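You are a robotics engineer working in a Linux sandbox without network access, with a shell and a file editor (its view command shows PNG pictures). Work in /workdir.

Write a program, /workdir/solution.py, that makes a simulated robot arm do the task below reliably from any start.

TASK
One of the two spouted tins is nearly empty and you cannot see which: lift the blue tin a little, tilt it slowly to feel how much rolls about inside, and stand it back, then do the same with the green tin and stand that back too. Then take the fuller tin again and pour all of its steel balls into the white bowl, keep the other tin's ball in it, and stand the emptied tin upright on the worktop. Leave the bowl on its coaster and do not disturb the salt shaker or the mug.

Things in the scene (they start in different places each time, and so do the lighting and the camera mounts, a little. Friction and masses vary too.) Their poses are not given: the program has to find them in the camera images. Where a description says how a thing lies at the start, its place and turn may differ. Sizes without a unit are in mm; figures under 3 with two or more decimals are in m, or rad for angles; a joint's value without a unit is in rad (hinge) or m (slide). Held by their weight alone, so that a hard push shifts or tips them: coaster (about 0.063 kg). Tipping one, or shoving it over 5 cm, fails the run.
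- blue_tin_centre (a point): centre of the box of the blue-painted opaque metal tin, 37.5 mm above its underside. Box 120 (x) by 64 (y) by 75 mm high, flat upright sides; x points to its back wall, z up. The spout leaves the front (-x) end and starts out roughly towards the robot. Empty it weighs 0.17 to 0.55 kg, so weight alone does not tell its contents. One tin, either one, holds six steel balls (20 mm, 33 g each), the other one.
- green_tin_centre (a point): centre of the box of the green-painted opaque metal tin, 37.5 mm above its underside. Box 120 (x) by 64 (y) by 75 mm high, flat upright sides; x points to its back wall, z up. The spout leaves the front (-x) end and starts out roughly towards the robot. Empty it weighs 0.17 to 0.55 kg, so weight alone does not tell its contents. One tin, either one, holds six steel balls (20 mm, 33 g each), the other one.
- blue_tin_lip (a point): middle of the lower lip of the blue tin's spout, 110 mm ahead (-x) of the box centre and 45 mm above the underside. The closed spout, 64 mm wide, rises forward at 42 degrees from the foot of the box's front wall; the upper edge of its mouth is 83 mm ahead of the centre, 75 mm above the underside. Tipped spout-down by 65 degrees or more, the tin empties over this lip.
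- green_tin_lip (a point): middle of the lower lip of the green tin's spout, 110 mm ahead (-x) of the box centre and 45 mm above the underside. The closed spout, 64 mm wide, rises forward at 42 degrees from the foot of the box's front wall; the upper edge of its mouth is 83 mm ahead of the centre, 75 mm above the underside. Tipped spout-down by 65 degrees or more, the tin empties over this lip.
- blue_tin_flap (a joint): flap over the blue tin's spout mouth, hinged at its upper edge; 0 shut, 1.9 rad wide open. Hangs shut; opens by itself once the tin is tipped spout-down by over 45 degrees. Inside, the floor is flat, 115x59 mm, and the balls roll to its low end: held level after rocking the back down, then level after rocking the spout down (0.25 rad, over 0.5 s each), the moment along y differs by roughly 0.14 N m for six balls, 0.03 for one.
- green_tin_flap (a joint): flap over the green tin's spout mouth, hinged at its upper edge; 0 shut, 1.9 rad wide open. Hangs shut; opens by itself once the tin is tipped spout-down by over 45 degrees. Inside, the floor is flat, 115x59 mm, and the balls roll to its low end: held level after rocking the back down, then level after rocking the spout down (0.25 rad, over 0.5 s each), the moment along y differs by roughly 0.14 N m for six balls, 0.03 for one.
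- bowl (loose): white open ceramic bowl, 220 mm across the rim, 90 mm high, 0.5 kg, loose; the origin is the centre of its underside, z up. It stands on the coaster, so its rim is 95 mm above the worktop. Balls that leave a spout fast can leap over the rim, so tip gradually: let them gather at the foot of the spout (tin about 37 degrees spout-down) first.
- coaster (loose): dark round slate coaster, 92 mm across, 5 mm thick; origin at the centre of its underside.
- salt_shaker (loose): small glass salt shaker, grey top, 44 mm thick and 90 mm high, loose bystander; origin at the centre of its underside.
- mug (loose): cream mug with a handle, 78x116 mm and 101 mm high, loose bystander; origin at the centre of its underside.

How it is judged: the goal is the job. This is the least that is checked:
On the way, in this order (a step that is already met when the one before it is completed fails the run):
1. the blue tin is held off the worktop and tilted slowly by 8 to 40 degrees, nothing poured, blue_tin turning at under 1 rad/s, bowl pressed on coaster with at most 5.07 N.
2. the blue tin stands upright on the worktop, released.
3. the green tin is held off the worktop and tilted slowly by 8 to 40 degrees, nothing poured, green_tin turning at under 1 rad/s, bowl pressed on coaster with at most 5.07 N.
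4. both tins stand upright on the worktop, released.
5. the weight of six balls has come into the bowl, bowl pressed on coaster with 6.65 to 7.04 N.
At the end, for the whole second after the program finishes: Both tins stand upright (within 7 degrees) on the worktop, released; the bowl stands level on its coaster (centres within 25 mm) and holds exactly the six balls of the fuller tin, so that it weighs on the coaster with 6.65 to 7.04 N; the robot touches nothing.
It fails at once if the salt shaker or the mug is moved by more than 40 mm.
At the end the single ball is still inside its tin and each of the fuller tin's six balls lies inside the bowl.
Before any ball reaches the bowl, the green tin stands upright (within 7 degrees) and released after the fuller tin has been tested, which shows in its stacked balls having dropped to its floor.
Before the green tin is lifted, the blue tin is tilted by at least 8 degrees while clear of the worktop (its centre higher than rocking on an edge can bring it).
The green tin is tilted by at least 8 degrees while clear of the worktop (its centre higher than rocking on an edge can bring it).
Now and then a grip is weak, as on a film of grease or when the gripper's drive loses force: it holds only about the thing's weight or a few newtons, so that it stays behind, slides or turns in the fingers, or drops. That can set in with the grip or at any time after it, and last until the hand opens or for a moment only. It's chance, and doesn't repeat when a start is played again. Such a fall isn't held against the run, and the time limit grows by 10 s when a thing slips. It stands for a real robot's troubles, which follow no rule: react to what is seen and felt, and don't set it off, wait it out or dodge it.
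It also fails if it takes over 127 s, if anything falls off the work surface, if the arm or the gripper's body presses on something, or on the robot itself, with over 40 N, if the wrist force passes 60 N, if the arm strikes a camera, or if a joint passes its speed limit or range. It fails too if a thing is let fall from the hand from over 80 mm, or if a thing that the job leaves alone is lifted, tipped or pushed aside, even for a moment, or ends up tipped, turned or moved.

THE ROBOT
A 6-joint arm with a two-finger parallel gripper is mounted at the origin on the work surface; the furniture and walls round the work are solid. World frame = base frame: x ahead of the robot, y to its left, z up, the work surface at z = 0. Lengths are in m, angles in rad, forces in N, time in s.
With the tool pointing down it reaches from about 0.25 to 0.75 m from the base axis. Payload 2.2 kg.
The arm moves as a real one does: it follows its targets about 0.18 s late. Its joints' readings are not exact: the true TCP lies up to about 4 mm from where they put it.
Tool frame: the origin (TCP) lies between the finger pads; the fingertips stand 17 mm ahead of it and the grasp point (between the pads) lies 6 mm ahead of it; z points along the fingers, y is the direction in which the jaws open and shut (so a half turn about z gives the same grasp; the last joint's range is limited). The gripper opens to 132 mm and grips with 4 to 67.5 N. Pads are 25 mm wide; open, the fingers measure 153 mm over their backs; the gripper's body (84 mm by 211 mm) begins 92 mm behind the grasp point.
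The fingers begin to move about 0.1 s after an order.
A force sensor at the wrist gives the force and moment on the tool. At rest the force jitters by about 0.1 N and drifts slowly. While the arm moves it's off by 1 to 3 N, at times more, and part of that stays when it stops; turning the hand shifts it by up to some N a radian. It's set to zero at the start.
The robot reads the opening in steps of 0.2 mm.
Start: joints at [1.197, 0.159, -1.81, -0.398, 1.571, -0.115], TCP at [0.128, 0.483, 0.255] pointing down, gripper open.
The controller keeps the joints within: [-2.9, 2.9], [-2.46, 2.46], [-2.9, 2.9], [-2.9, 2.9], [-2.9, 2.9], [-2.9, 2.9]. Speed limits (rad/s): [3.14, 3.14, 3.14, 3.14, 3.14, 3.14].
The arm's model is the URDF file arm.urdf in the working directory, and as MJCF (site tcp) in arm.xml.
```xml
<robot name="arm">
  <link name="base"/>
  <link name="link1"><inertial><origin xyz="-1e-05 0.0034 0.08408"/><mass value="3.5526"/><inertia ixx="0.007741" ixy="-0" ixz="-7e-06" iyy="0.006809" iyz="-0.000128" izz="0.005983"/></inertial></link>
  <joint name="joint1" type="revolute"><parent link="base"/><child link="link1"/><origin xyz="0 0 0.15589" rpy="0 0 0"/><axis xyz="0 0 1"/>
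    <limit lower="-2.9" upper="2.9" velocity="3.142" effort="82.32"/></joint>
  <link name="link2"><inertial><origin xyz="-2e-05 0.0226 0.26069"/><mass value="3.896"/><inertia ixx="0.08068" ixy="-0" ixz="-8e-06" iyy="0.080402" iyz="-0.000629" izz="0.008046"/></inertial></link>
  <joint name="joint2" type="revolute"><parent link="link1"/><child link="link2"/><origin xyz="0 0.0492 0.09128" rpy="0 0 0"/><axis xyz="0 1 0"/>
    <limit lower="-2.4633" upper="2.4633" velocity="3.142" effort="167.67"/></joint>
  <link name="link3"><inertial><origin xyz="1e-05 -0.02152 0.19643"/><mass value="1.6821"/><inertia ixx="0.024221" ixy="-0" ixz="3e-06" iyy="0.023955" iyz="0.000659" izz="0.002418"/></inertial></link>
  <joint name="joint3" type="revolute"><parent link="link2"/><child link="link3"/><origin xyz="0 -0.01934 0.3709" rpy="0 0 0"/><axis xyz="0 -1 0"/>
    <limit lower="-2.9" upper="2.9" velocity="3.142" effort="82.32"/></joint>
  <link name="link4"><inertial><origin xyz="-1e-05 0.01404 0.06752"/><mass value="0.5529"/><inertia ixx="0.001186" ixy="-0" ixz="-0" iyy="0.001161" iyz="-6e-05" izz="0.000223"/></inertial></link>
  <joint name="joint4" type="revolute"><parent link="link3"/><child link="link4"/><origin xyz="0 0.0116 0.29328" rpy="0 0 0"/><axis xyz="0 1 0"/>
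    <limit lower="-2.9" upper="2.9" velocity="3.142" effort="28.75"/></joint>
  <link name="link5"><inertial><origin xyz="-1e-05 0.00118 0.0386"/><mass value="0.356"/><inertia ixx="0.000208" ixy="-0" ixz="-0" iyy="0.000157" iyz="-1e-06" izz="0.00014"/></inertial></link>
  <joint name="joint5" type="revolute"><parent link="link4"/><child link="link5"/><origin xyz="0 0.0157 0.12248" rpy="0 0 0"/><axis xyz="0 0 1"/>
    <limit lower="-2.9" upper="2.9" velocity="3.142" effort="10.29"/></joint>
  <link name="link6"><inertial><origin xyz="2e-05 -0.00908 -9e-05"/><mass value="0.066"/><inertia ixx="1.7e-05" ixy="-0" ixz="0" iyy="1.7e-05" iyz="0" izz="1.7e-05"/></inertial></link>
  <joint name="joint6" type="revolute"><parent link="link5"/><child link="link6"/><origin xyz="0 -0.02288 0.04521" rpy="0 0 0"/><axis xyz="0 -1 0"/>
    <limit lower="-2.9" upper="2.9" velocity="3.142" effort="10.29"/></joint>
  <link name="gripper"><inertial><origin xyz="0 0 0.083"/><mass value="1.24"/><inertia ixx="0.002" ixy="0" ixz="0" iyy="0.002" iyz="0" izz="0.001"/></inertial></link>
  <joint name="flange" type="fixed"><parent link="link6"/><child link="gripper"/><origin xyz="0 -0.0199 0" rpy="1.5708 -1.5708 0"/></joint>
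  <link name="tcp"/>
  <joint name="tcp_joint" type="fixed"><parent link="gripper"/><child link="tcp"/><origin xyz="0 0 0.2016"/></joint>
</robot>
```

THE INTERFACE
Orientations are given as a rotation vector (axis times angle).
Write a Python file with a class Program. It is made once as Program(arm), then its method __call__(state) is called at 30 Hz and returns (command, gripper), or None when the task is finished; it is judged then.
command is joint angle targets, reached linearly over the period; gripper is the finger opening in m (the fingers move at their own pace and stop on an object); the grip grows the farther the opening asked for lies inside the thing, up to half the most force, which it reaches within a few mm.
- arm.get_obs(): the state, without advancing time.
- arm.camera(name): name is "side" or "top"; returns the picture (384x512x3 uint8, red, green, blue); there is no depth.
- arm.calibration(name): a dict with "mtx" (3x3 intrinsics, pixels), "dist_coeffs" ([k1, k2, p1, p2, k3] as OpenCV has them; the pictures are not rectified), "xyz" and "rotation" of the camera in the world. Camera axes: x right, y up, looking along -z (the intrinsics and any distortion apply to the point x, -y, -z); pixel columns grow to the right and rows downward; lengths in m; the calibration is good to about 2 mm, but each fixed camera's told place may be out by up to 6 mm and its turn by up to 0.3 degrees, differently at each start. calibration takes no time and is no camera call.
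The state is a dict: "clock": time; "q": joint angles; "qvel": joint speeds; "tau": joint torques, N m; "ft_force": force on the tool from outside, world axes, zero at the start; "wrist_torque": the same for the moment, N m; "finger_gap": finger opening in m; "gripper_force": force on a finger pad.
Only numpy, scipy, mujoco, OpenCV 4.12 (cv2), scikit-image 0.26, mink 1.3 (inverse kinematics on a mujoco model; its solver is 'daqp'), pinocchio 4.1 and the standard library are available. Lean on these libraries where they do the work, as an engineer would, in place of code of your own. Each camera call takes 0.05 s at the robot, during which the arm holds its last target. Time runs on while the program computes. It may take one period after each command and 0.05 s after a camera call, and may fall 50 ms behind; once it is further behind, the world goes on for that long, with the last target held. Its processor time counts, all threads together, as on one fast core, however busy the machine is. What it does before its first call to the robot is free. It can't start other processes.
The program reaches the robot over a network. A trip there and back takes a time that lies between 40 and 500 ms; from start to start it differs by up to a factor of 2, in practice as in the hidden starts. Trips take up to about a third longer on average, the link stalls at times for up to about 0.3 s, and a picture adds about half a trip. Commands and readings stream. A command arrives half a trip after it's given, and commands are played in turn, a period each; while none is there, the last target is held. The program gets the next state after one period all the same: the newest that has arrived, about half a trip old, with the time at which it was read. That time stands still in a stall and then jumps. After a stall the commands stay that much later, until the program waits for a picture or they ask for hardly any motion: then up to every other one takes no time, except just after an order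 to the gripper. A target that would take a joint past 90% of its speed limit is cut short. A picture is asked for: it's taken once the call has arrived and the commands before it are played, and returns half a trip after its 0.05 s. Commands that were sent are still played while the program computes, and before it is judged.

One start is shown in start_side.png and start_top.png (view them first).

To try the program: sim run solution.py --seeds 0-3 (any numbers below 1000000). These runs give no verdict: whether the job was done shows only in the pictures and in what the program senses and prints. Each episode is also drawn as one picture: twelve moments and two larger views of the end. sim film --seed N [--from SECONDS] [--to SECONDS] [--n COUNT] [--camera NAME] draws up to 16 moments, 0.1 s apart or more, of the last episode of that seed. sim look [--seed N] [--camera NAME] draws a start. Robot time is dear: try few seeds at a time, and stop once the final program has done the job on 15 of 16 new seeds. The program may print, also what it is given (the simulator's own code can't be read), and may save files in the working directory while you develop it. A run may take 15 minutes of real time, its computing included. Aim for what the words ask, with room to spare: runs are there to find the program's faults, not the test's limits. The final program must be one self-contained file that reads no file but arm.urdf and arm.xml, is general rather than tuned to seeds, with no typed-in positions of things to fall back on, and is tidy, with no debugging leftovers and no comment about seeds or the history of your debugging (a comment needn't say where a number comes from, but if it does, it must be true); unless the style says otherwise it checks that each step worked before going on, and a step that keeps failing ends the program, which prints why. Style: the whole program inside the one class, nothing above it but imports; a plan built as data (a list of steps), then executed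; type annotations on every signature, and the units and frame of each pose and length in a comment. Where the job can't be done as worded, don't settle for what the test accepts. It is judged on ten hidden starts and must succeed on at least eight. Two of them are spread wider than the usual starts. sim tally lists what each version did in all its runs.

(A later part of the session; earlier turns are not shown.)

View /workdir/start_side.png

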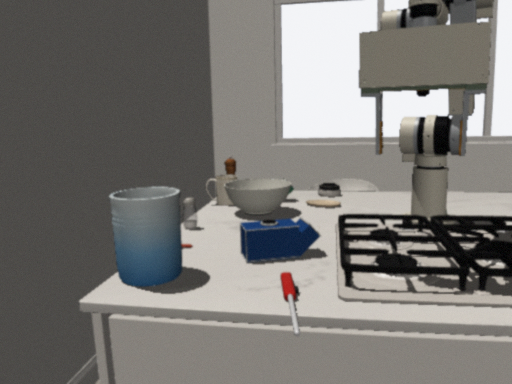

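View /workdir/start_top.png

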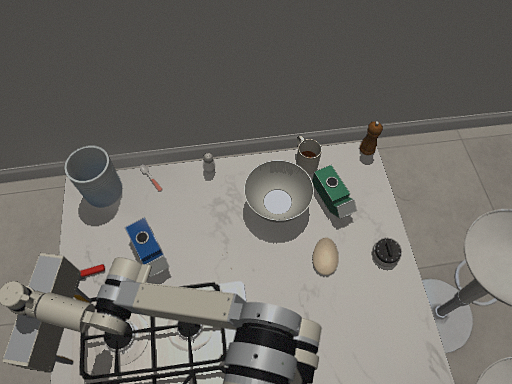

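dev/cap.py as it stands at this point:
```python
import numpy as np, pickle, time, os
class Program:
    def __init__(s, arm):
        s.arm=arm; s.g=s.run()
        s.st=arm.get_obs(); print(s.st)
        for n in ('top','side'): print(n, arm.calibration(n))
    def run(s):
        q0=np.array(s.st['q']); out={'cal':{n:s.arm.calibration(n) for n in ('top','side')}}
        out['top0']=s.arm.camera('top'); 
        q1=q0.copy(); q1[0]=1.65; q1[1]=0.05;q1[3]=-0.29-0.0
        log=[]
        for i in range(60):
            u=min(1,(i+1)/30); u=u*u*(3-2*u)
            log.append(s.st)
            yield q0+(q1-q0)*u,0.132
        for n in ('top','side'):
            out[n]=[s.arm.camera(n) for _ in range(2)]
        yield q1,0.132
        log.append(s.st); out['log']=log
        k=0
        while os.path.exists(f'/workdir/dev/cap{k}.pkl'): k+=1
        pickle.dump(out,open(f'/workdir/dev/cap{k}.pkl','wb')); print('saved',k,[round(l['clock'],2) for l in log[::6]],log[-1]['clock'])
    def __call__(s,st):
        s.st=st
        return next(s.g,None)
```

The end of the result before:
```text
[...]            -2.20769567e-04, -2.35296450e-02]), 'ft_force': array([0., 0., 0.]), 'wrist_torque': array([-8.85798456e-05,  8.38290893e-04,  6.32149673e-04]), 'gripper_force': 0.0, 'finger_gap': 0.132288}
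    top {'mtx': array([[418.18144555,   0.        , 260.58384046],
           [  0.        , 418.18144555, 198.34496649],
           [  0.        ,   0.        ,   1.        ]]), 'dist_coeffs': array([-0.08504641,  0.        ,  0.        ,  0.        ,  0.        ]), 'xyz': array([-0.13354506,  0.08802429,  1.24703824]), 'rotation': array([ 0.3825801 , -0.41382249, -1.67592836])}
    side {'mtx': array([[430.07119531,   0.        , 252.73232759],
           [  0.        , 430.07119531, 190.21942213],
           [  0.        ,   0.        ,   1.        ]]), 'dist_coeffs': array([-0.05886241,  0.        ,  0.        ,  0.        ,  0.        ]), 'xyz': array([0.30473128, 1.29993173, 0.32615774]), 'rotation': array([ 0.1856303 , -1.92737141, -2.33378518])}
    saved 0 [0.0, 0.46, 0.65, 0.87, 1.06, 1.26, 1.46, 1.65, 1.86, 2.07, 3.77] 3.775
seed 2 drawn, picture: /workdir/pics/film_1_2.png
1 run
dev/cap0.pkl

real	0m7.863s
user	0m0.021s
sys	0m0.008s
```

```bash
cd /workdir; sed -i 's/for _ in range(2)/for _ in range(1)/; s/; print(s.st)//; /for n in (.top.,.side.): print/d; s/range(60)/range(42)/' dev/cap.py; sim run dev/cap.py --seeds 7-14 | grep -v drawn; python3 -c "
import pickle,cv2,numpy as np
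d=pickle.load(open('dev/cap0.pkl','rb'))
cv2.imwrite('dev/a.png',cv2.resize(d['top'][0][100:330,40:440,::-1],None,fx=4,fy=4,interpolation=cv2.INTER_CUBIC))
cv2.imwrite('dev/b.png',cv2.resize(d['side'][0][120:330,60:460,::-1],None,fx=4,fy=4,interpolation=cv2.INTER_CUBIC))
print((d['top'][0].astype(float)-d['top'][1]).std())
"
```

View /workdir/dev/a.png

View /workdir/dev/b.png

View /workdir/pics/film_1_2.png

```text
seed 7: ran (4.4 s)
  peaks (forces smoothed over 0.04 s; joint_speed as a share of its limit): {'wrist_N': 1.27, 'joint_speed': 0.2}
  printed:
    saved 4 [0.0, 0.54, 0.74, 0.95, 1.15, 1.35, 1.54, 2.79] 2.7917
seed 8: ran (4.38 s)
  peaks (forces smoothed over 0.04 s; joint_speed as a share of its limit): {'wrist_N': 1.21, 'joint_speed': 0.21}
  printed:
    saved 3 [0.0, 0.57, 0.77, 0.96, 1.17, 1.36, 1.57, 2.8] 2.8
seed 9: ran (4.03 s)
  peaks (forces smoothed over 0.04 s; joint_speed as a share of its limit): {'wrist_N': 1.32, 'joint_speed': 0.21}
  printed:
    saved 2 [0.0, 0.46, 0.68, 0.88, 1.07, 1.27, 1.48, 2.5] 2.5
seed 10: ran (3.97 s)
  peaks (forces smoothed over 0.04 s; joint_speed as a share of its limit): {'wrist_N': 1.83, 'joint_speed': 0.19}
  printed:
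    saved 1 [0.0, 0.45, 0.65, 0.86, 1.06, 1.26, 1.46, 2.44] 2.4417
seed 11: ran (4.17 s)
  peaks (forces smoothed over 0.04 s; joint_speed as a share of its limit): {'wrist_N': 1.33, 'joint_speed': 0.21}
  printed:
    saved 5 [0.0, 0.53, 0.7, 0.92, 1.12, 1.32, 1.52, 2.62] 2.625
seed 12: ran (4.61 s)
  peaks (forces smoothed over 0.04 s; joint_speed as a share of its limit): {'wrist_N': 1.2, 'joint_speed': 0.21}
  printed:
    saved 7 [0.0, 0.58, 0.78, 0.99, 1.2, 1.4, 1.59, 2.95] 2.95
seed 13: ran (4.0 s)
  peaks (forces smoothed over 0.04 s; joint_speed as a share of its limit): {'wrist_N': 1.32, 'joint_speed': 0.21}
  printed:
    saved 6 [0.0, 0.47, 0.67, 0.88, 1.07, 1.27, 1.48, 2.47] 2.4667
seed 14: ran (4.68 s)
  peaks (forces smoothed over 0.04 s; joint_speed as a share of its limit): {'wrist_N': 1.32, 'joint_speed': 0.21}
  printed:
    saved 8 [0.0, 0.62, 0.82, 1.02, 1.21, 1.43, 1.6, 3.02] 3.0167
8 run
2.893872888040329
```

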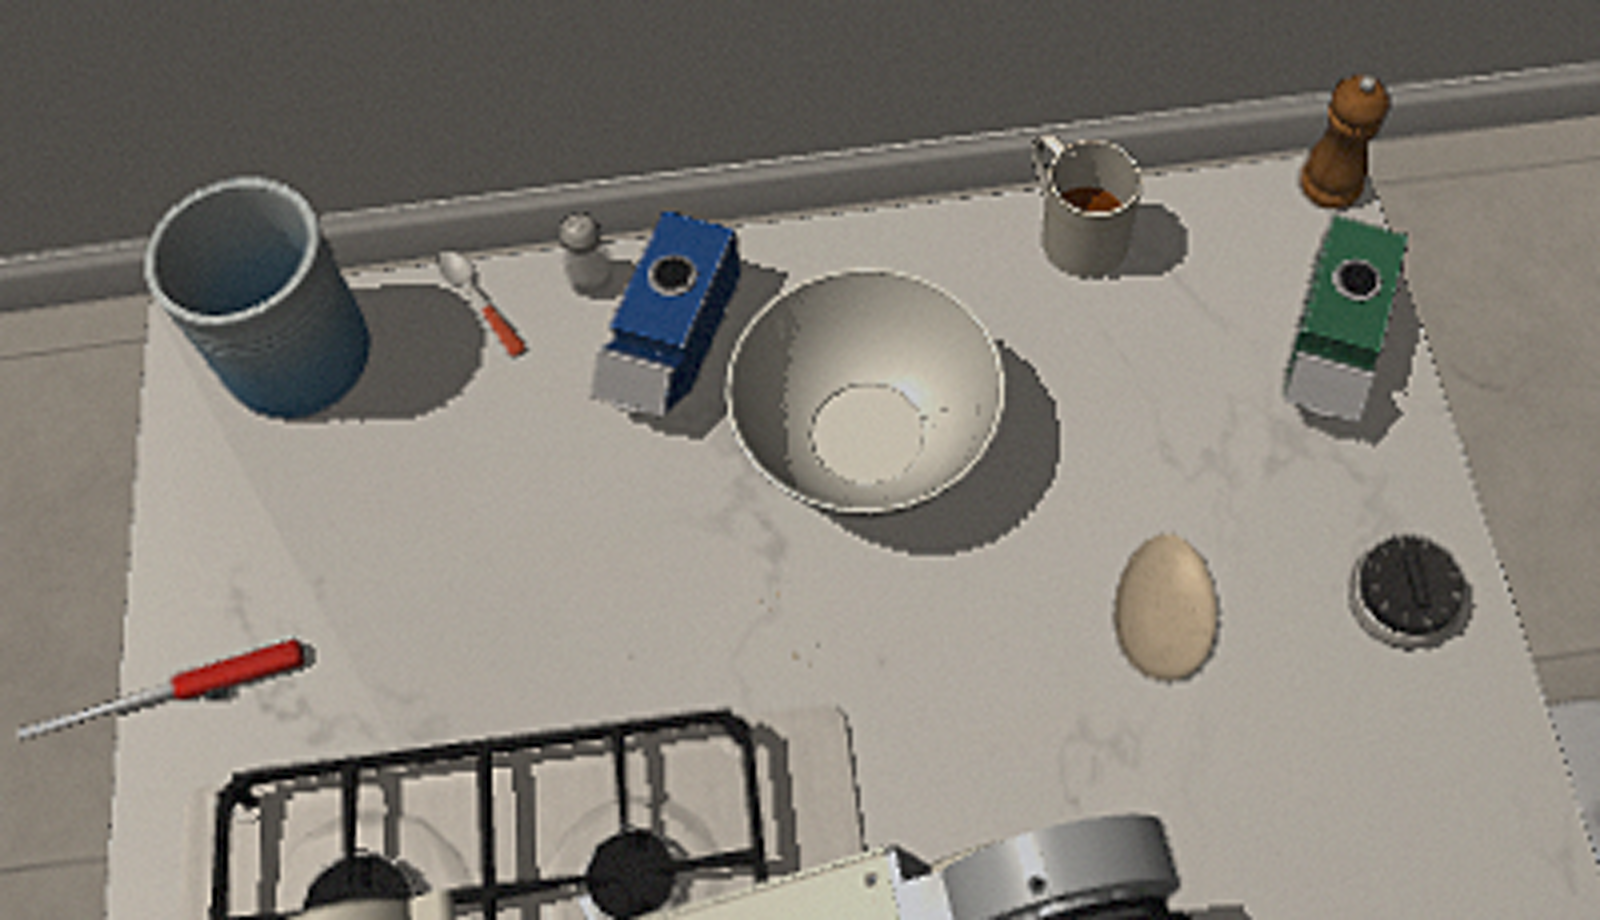

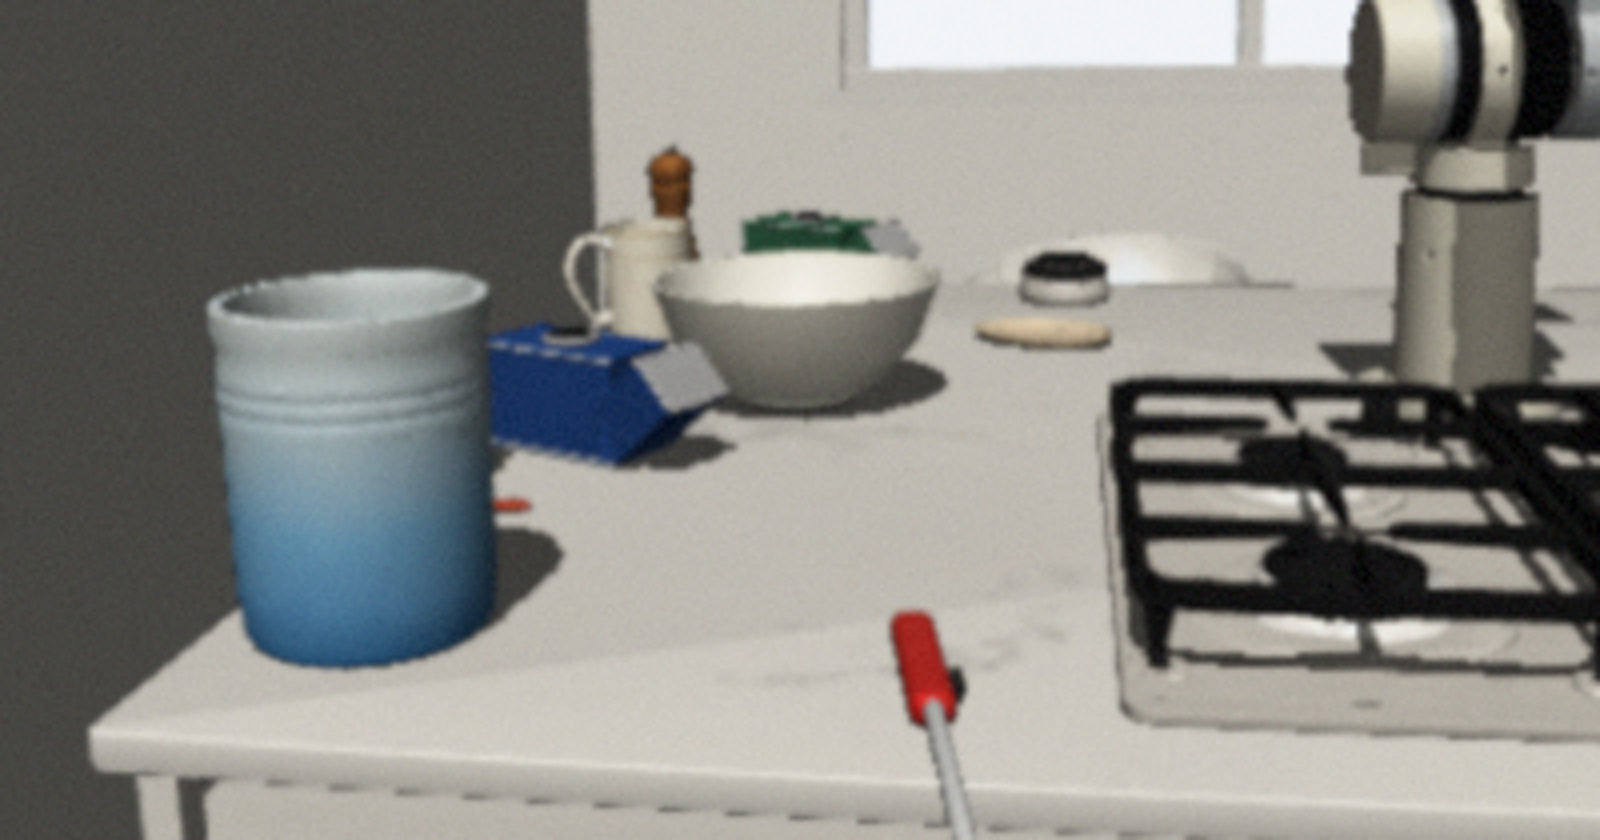

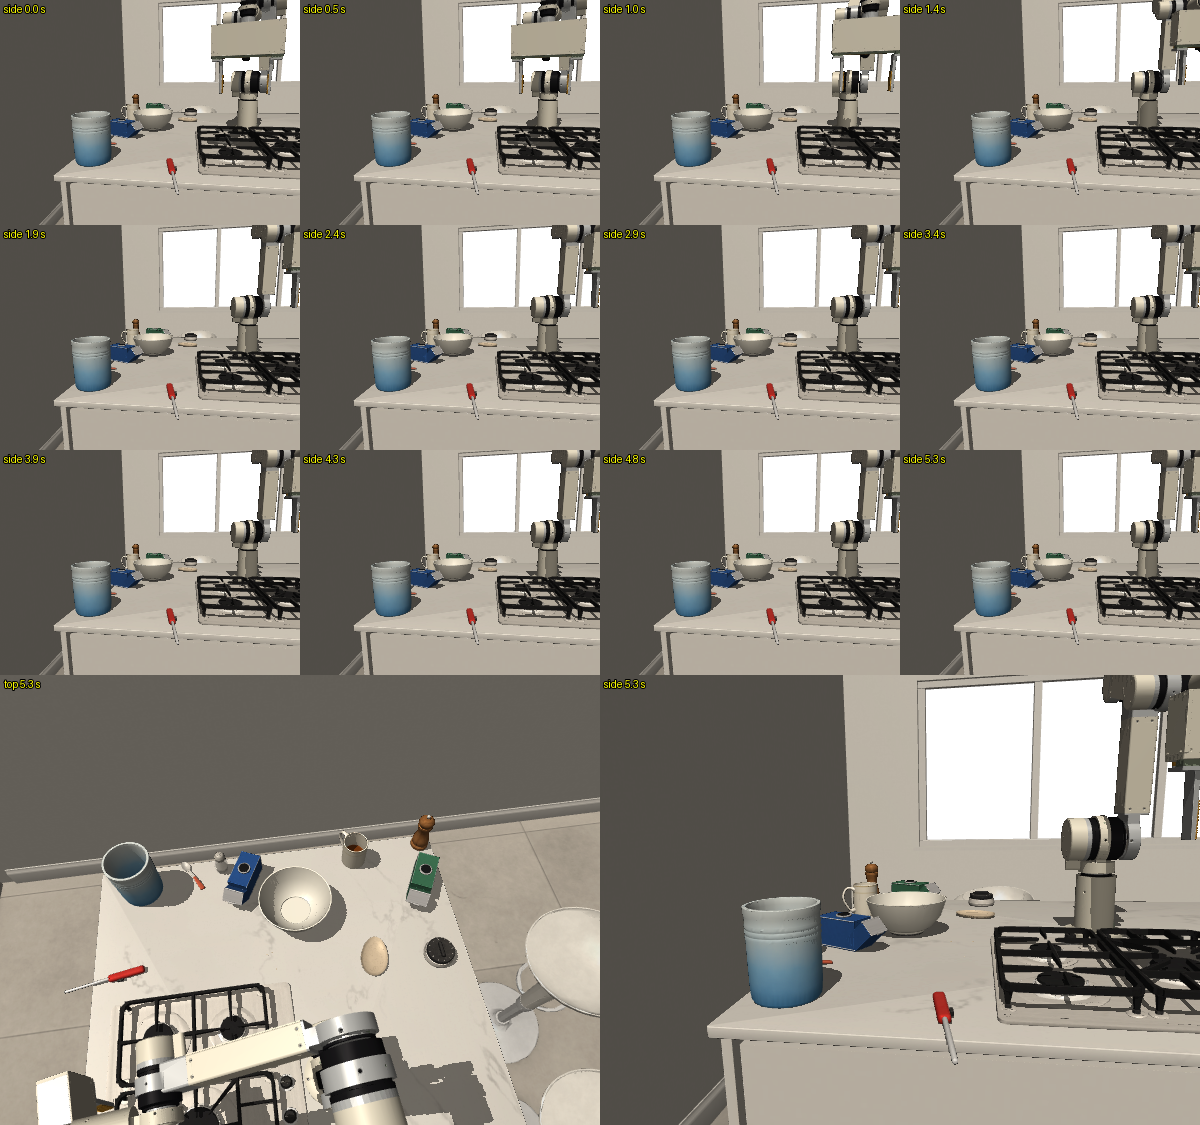

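```bash
cd /workdir; cat > dev/util.py <<'E'
import pickle,cv2,numpy as np
from scipy.spatial.transform import Rotation as Rot
def proj(cal,P):
    R=Rot.from_rotvec(cal['rotation']).as_matrix()
    c=(np.asarray(P)-cal['xyz'])@R*[1,-1,-1]
    x=c[...,:2]/c[...,2:]; r2=(x*x).sum(-1,keepdims=True)
    x=x*(1+cal['dist_coeffs'][0]*r2)
    return x*[cal['mtx'][0,0],cal['mtx'][1,1]]+cal['mtx'][:2,2]
def ortho(im,cal,z,res=0.0015):
    X,Y=np.meshgrid(np.arange(0.85,-0.05,-res),np.arange(0.75,-0.65,-res),indexing='ij')
    uv=proj(cal,np.stack([X,Y,X*0+z],-1)).astype(np.float32)
    o=cv2.remap(im,uv[...,0],uv[...,1],cv2.INTER_CUBIC)[...,::-1].copy()
    for x in np.arange(0,0.81,0.1):
        r=int((0.85-x)/res); cv2.line(o,(0,r),(2000,r),(0,255,255),1); cv2.putText(o,f'{x:.1f}',(2,r-2),0,0.45,(0,0,255))
    for y in np.arange(-0.6,0.71,0.1):
        c=int((0.75-y)/res); cv2.line(o,(c,0),(c,2000),(0,255,255),1); cv2.putText(o,f'{y:.1f}',(c,12),0,0.45,(0,0,255))
    return o
E
cd dev; python3 -c "
from util import *
ims=[]
for k,z in ((0,0),(0,0.075),(1,0),(1,0.075),(2,0.075),(3,0.075)):
  d=pickle.load(open(f'cap{k}.pkl','rb')); ims.append(ortho(d['top'][0],d['cal']['top'],z))
cv2.imwrite('a.png',np.vstack([np.hstack(ims[i:i+2]) for i in (0,2,4)]))
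d=pickle.load(open('cap0.pkl','rb'))
np.set_printoptions(precision=3,suppress=True,linewidth=200)
for l in d['log'][::3]: print(round(l['clock'],2),l['q'][:2],l['ft_force'],l['wrist_torque'])
"
```

View /workdir/dev/a.png

```text
0.0 [1.197 0.159] [0. 0. 0.] [-0.     0.001  0.001]
0.36 [1.197 0.159] [ 0.083 -0.027  0.144] [-0.011  0.003  0.001]
0.46 [1.197 0.159] [ 0.032  0.029 -0.056] [-0.002 -0.002 -0.001]
0.56 [1.197 0.159] [ 0.104 -0.245 -0.055] [-0.003  0.     0.003]
0.65 [1.198 0.159] [ 0.733 -0.11  -0.043] [-0.027 -0.08   0.003]
0.76 [1.213 0.159] [ 1.488 -0.391 -0.537] [ 0.006 -0.125 -0.004]
0.87 [1.25 0.15] [ 1.563 -0.763 -0.122] [ 0.01  -0.085 -0.011]
0.96 [1.294 0.139] [0.648 0.227 1.251] [ 0.017 -0.061 -0.007]
1.06 [1.353 0.125] [-0.024 -0.231  0.489] [ 0.026 -0.028  0.003]
1.16 [1.417 0.109] [-0.419 -0.006  0.508] [0.024 0.004 0.011]
1.26 [1.481 0.094] [-0.728 -0.594 -0.52 ] [0.021 0.05  0.014]
1.36 [1.541 0.079] [-0.975 -0.124 -1.607] [-0.     0.078  0.005]
1.46 [1.59  0.067] [ 0.039  0.886 -1.223] [-0.014  0.099  0.012]
1.57 [1.626 0.058] [-1.364  0.775  0.138] [-0.04   0.108  0.02 ]
1.65 [1.64  0.054] [-0.513  0.281  0.112] [-0.025  0.064  0.013]
1.77 [1.647 0.052] [-0.068  0.56  -0.556] [-0.015  0.031  0.011]
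1.86 [1.648 0.051] [ 0.054  0.423 -0.579] [-0.012  0.019  0.015]
1.95 [1.649 0.051] [ 0.114  0.665 -0.277] [0.    0.019 0.017]
2.07 [1.649 0.05 ] [ 0.363  0.498 -0.277] [-0.008  0.008  0.007]
2.16 [1.65 0.05] [ 0.392  0.521 -0.201] [-0.004  0.01   0.009]
3.77 [1.65 0.05] [ 0.183  0.689 -0.092] [-0.011  0.008  0.009]
```

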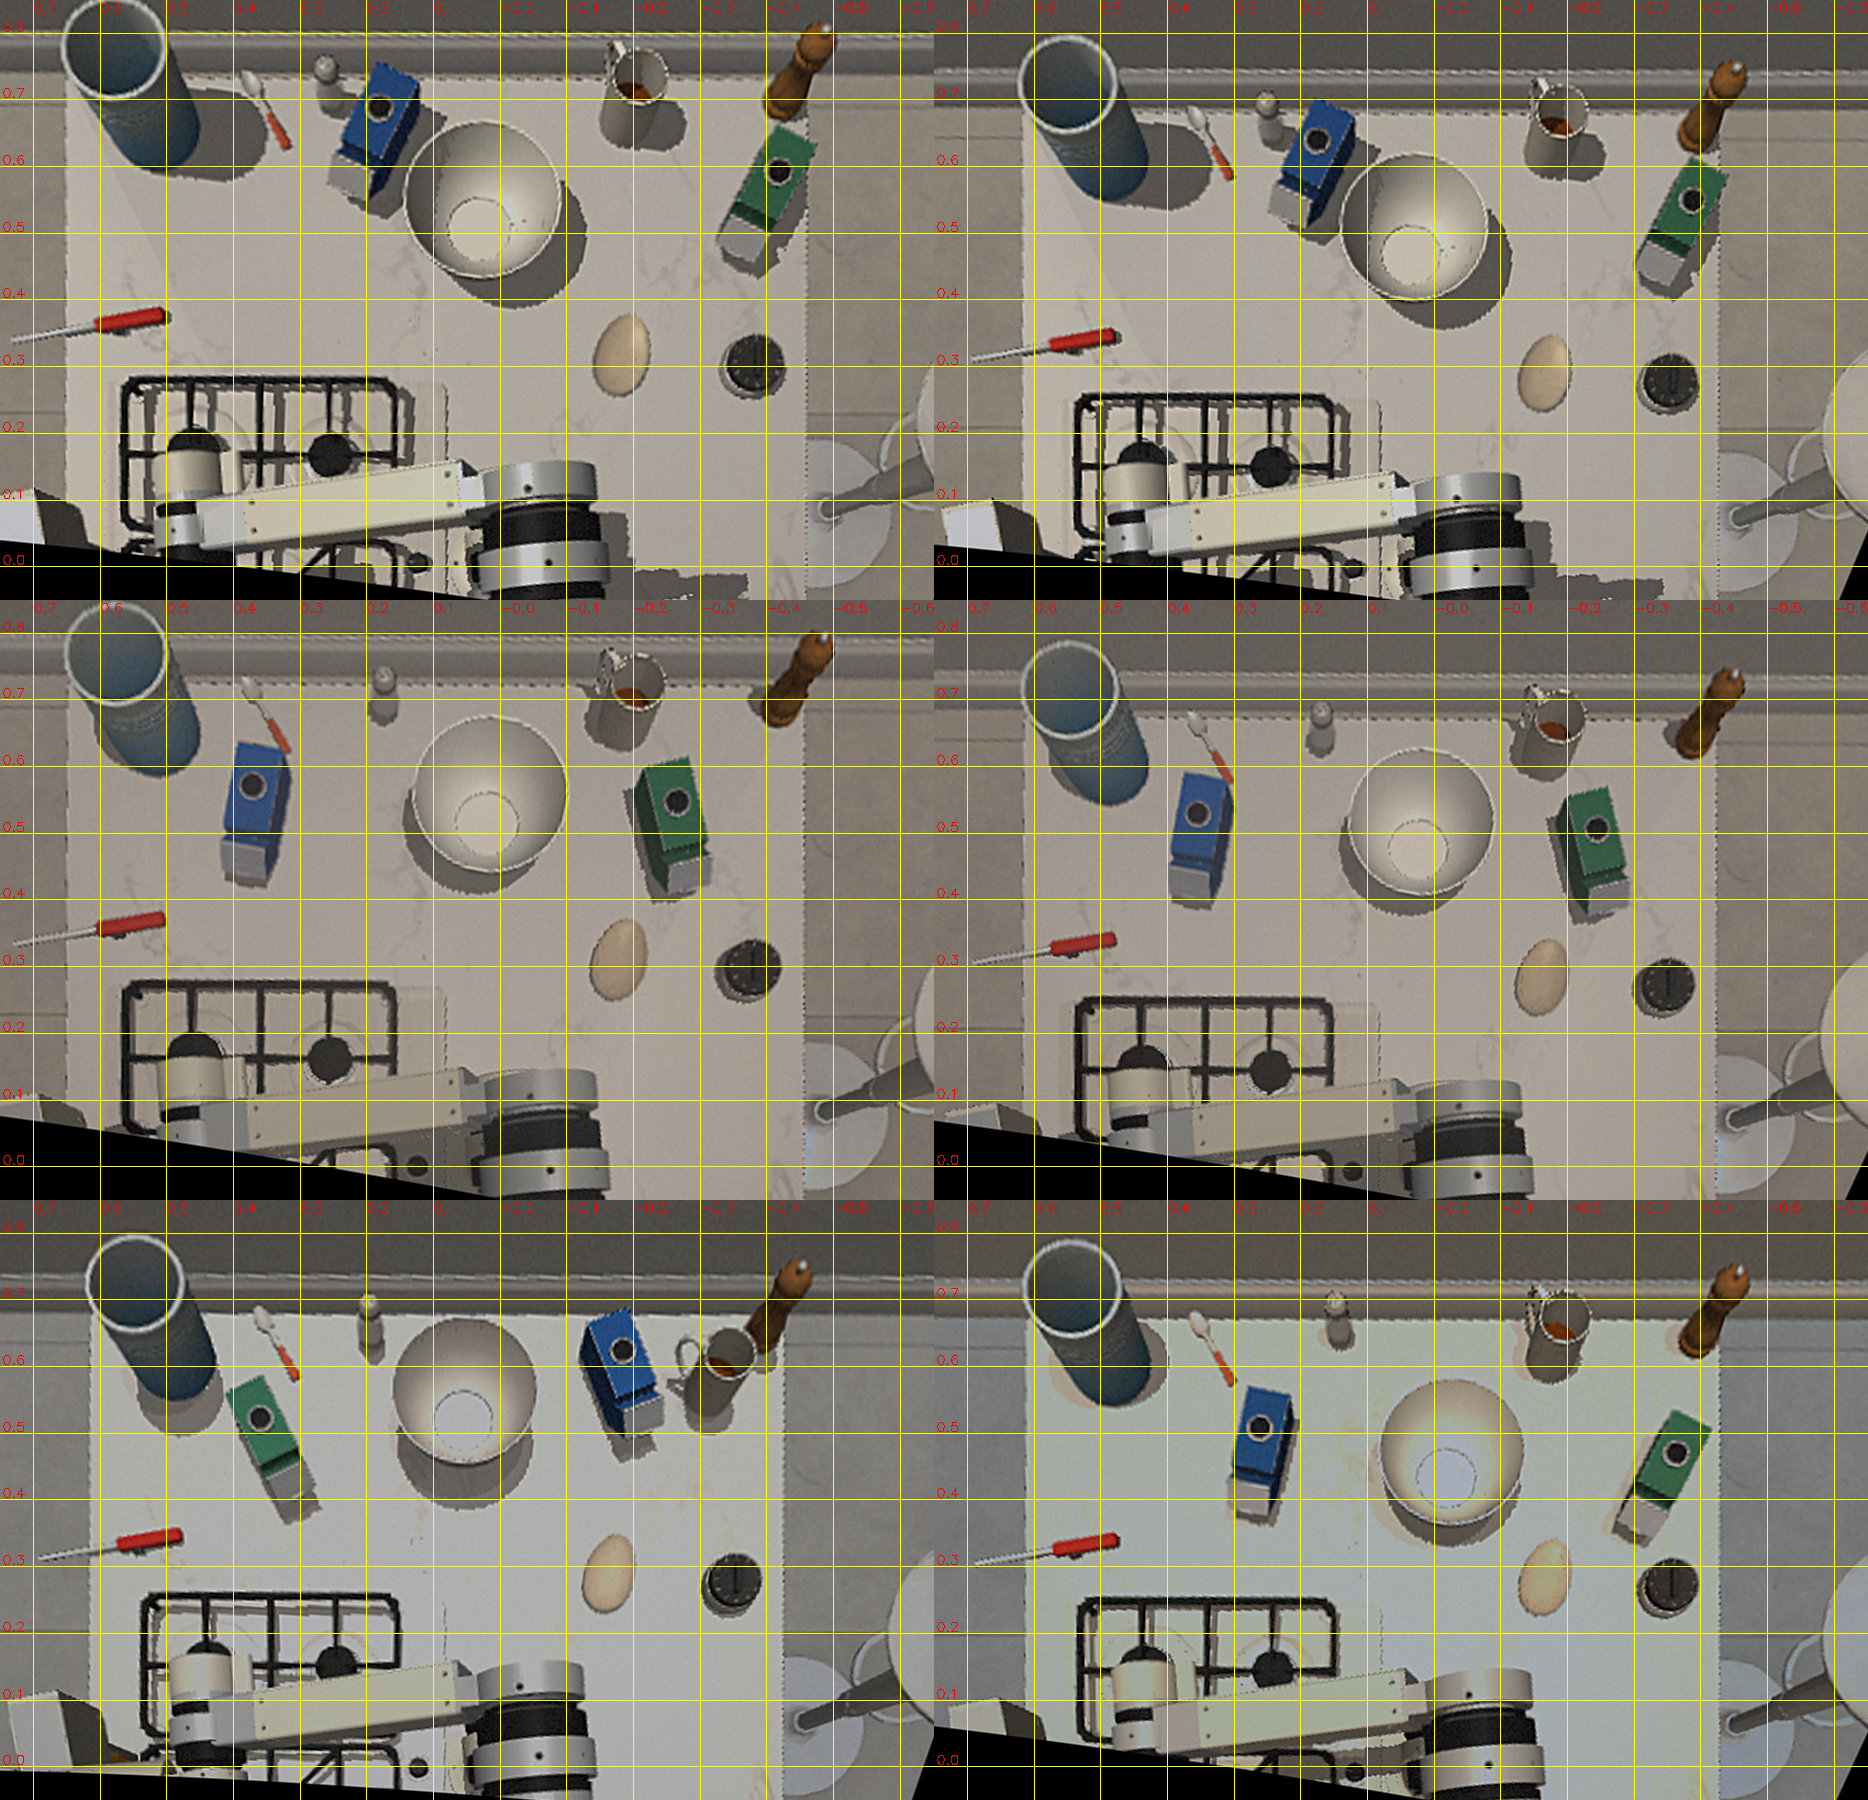

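```bash
cd /workdir; mkdir -p dev/looks; time (seq 100 219 | while read s; do p=$(sim look --seed $s --camera top | awk '{print $2}'); mv $p dev/looks/$s.png; done); cd dev; python3 -c "
from util import *
np.set_printoptions(precision=4,suppress=True,linewidth=200)
def o(d):
  X,Y=np.meshgrid(np.arange(0.42,0.22,-.001),np.arange(-0.1,-0.44,-.001),indexing='ij')
  uv=proj(d['cal']['top'],np.stack([X,Y,X*0+0.02],-1)).astype(np.float32)
  a=cv2.remap(d['top'][0],uv[...,0],uv[...,1],cv2.INTER_CUBIC).astype(float).mean(-1)
  m=cv2.morphologyEx((a<0.45*np.median(a)).astype(np.uint8),cv2.MORPH_OPEN,np.ones((9,9)))>0; m[:30]=0; m[:,:200]=0
  return X[m].mean(),Y[m].mean()
for k in range(9):
  d=pickle.load(open(f'cap{k}.pkl','rb')); c=d['cal']['top']; print(c['mtx'][0,0].round(1),c['mtx'][:2,2],c['dist_coeffs'][0].round(3),c['xyz'],c['rotation'],np.array(o(d)))
ims=[cv2.imread(f'looks/{s}.png')[105:285,50:420] for s in range(100,220)]
for k in range(3):
  cv2.imwrite(f'm{k}.png',np.vstack([np.hstack(ims[k*40+r*5:k*40+r*5+5]) for r in range(8)]))
"
```

View /workdir/dev/m0.png

View /workdir/dev/m1.png

```text
418.2 [260.5838 198.345 ] -0.085 [-0.1335  0.088   1.247 ] [ 0.3826 -0.4138 -1.6759] [ 0.2978 -0.3743]
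418.2 [260.5838 198.345 ] -0.085 [-0.1306  0.0902  1.2485] [ 0.3811 -0.4261 -1.7157] [ 0.2913 -0.37  ]
418.2 [260.5838 198.345 ] -0.085 [-0.1456  0.0892  1.242 ] [ 0.3865 -0.4278 -1.6048] [ 0.2977 -0.3708]
418.2 [260.5838 198.345 ] -0.085 [-0.1443  0.1004  1.2366] [ 0.3907 -0.4385 -1.6988] [ 0.2928 -0.376 ]
418.2 [260.5838 198.345 ] -0.085 [-0.1185  0.1045  1.2149] [ 0.3725 -0.4341 -1.7271] [ 0.2966 -0.3725]
418.2 [260.5838 198.345 ] -0.085 [-0.1423  0.0925  1.2161] [ 0.3884 -0.4382 -1.6265] [ 0.2852 -0.3742]
418.2 [260.5838 198.345 ] -0.085 [-0.1194  0.0799  1.2247] [ 0.373  -0.401  -1.6433] [ 0.2972 -0.3739]
418.2 [260.5838 198.345 ] -0.085 [-0.1386  0.0862  1.2477] [ 0.3726 -0.4293 -1.6277] [ 0.29   -0.3686]
418.2 [260.5838 198.345 ] -0.085 [-0.1435  0.0897  1.2162] [ 0.4042 -0.4354 -1.6496] [ 0.2951 -0.3642]

real	3m42.243s
user	0m3.241s
sys	0m0.731s
```

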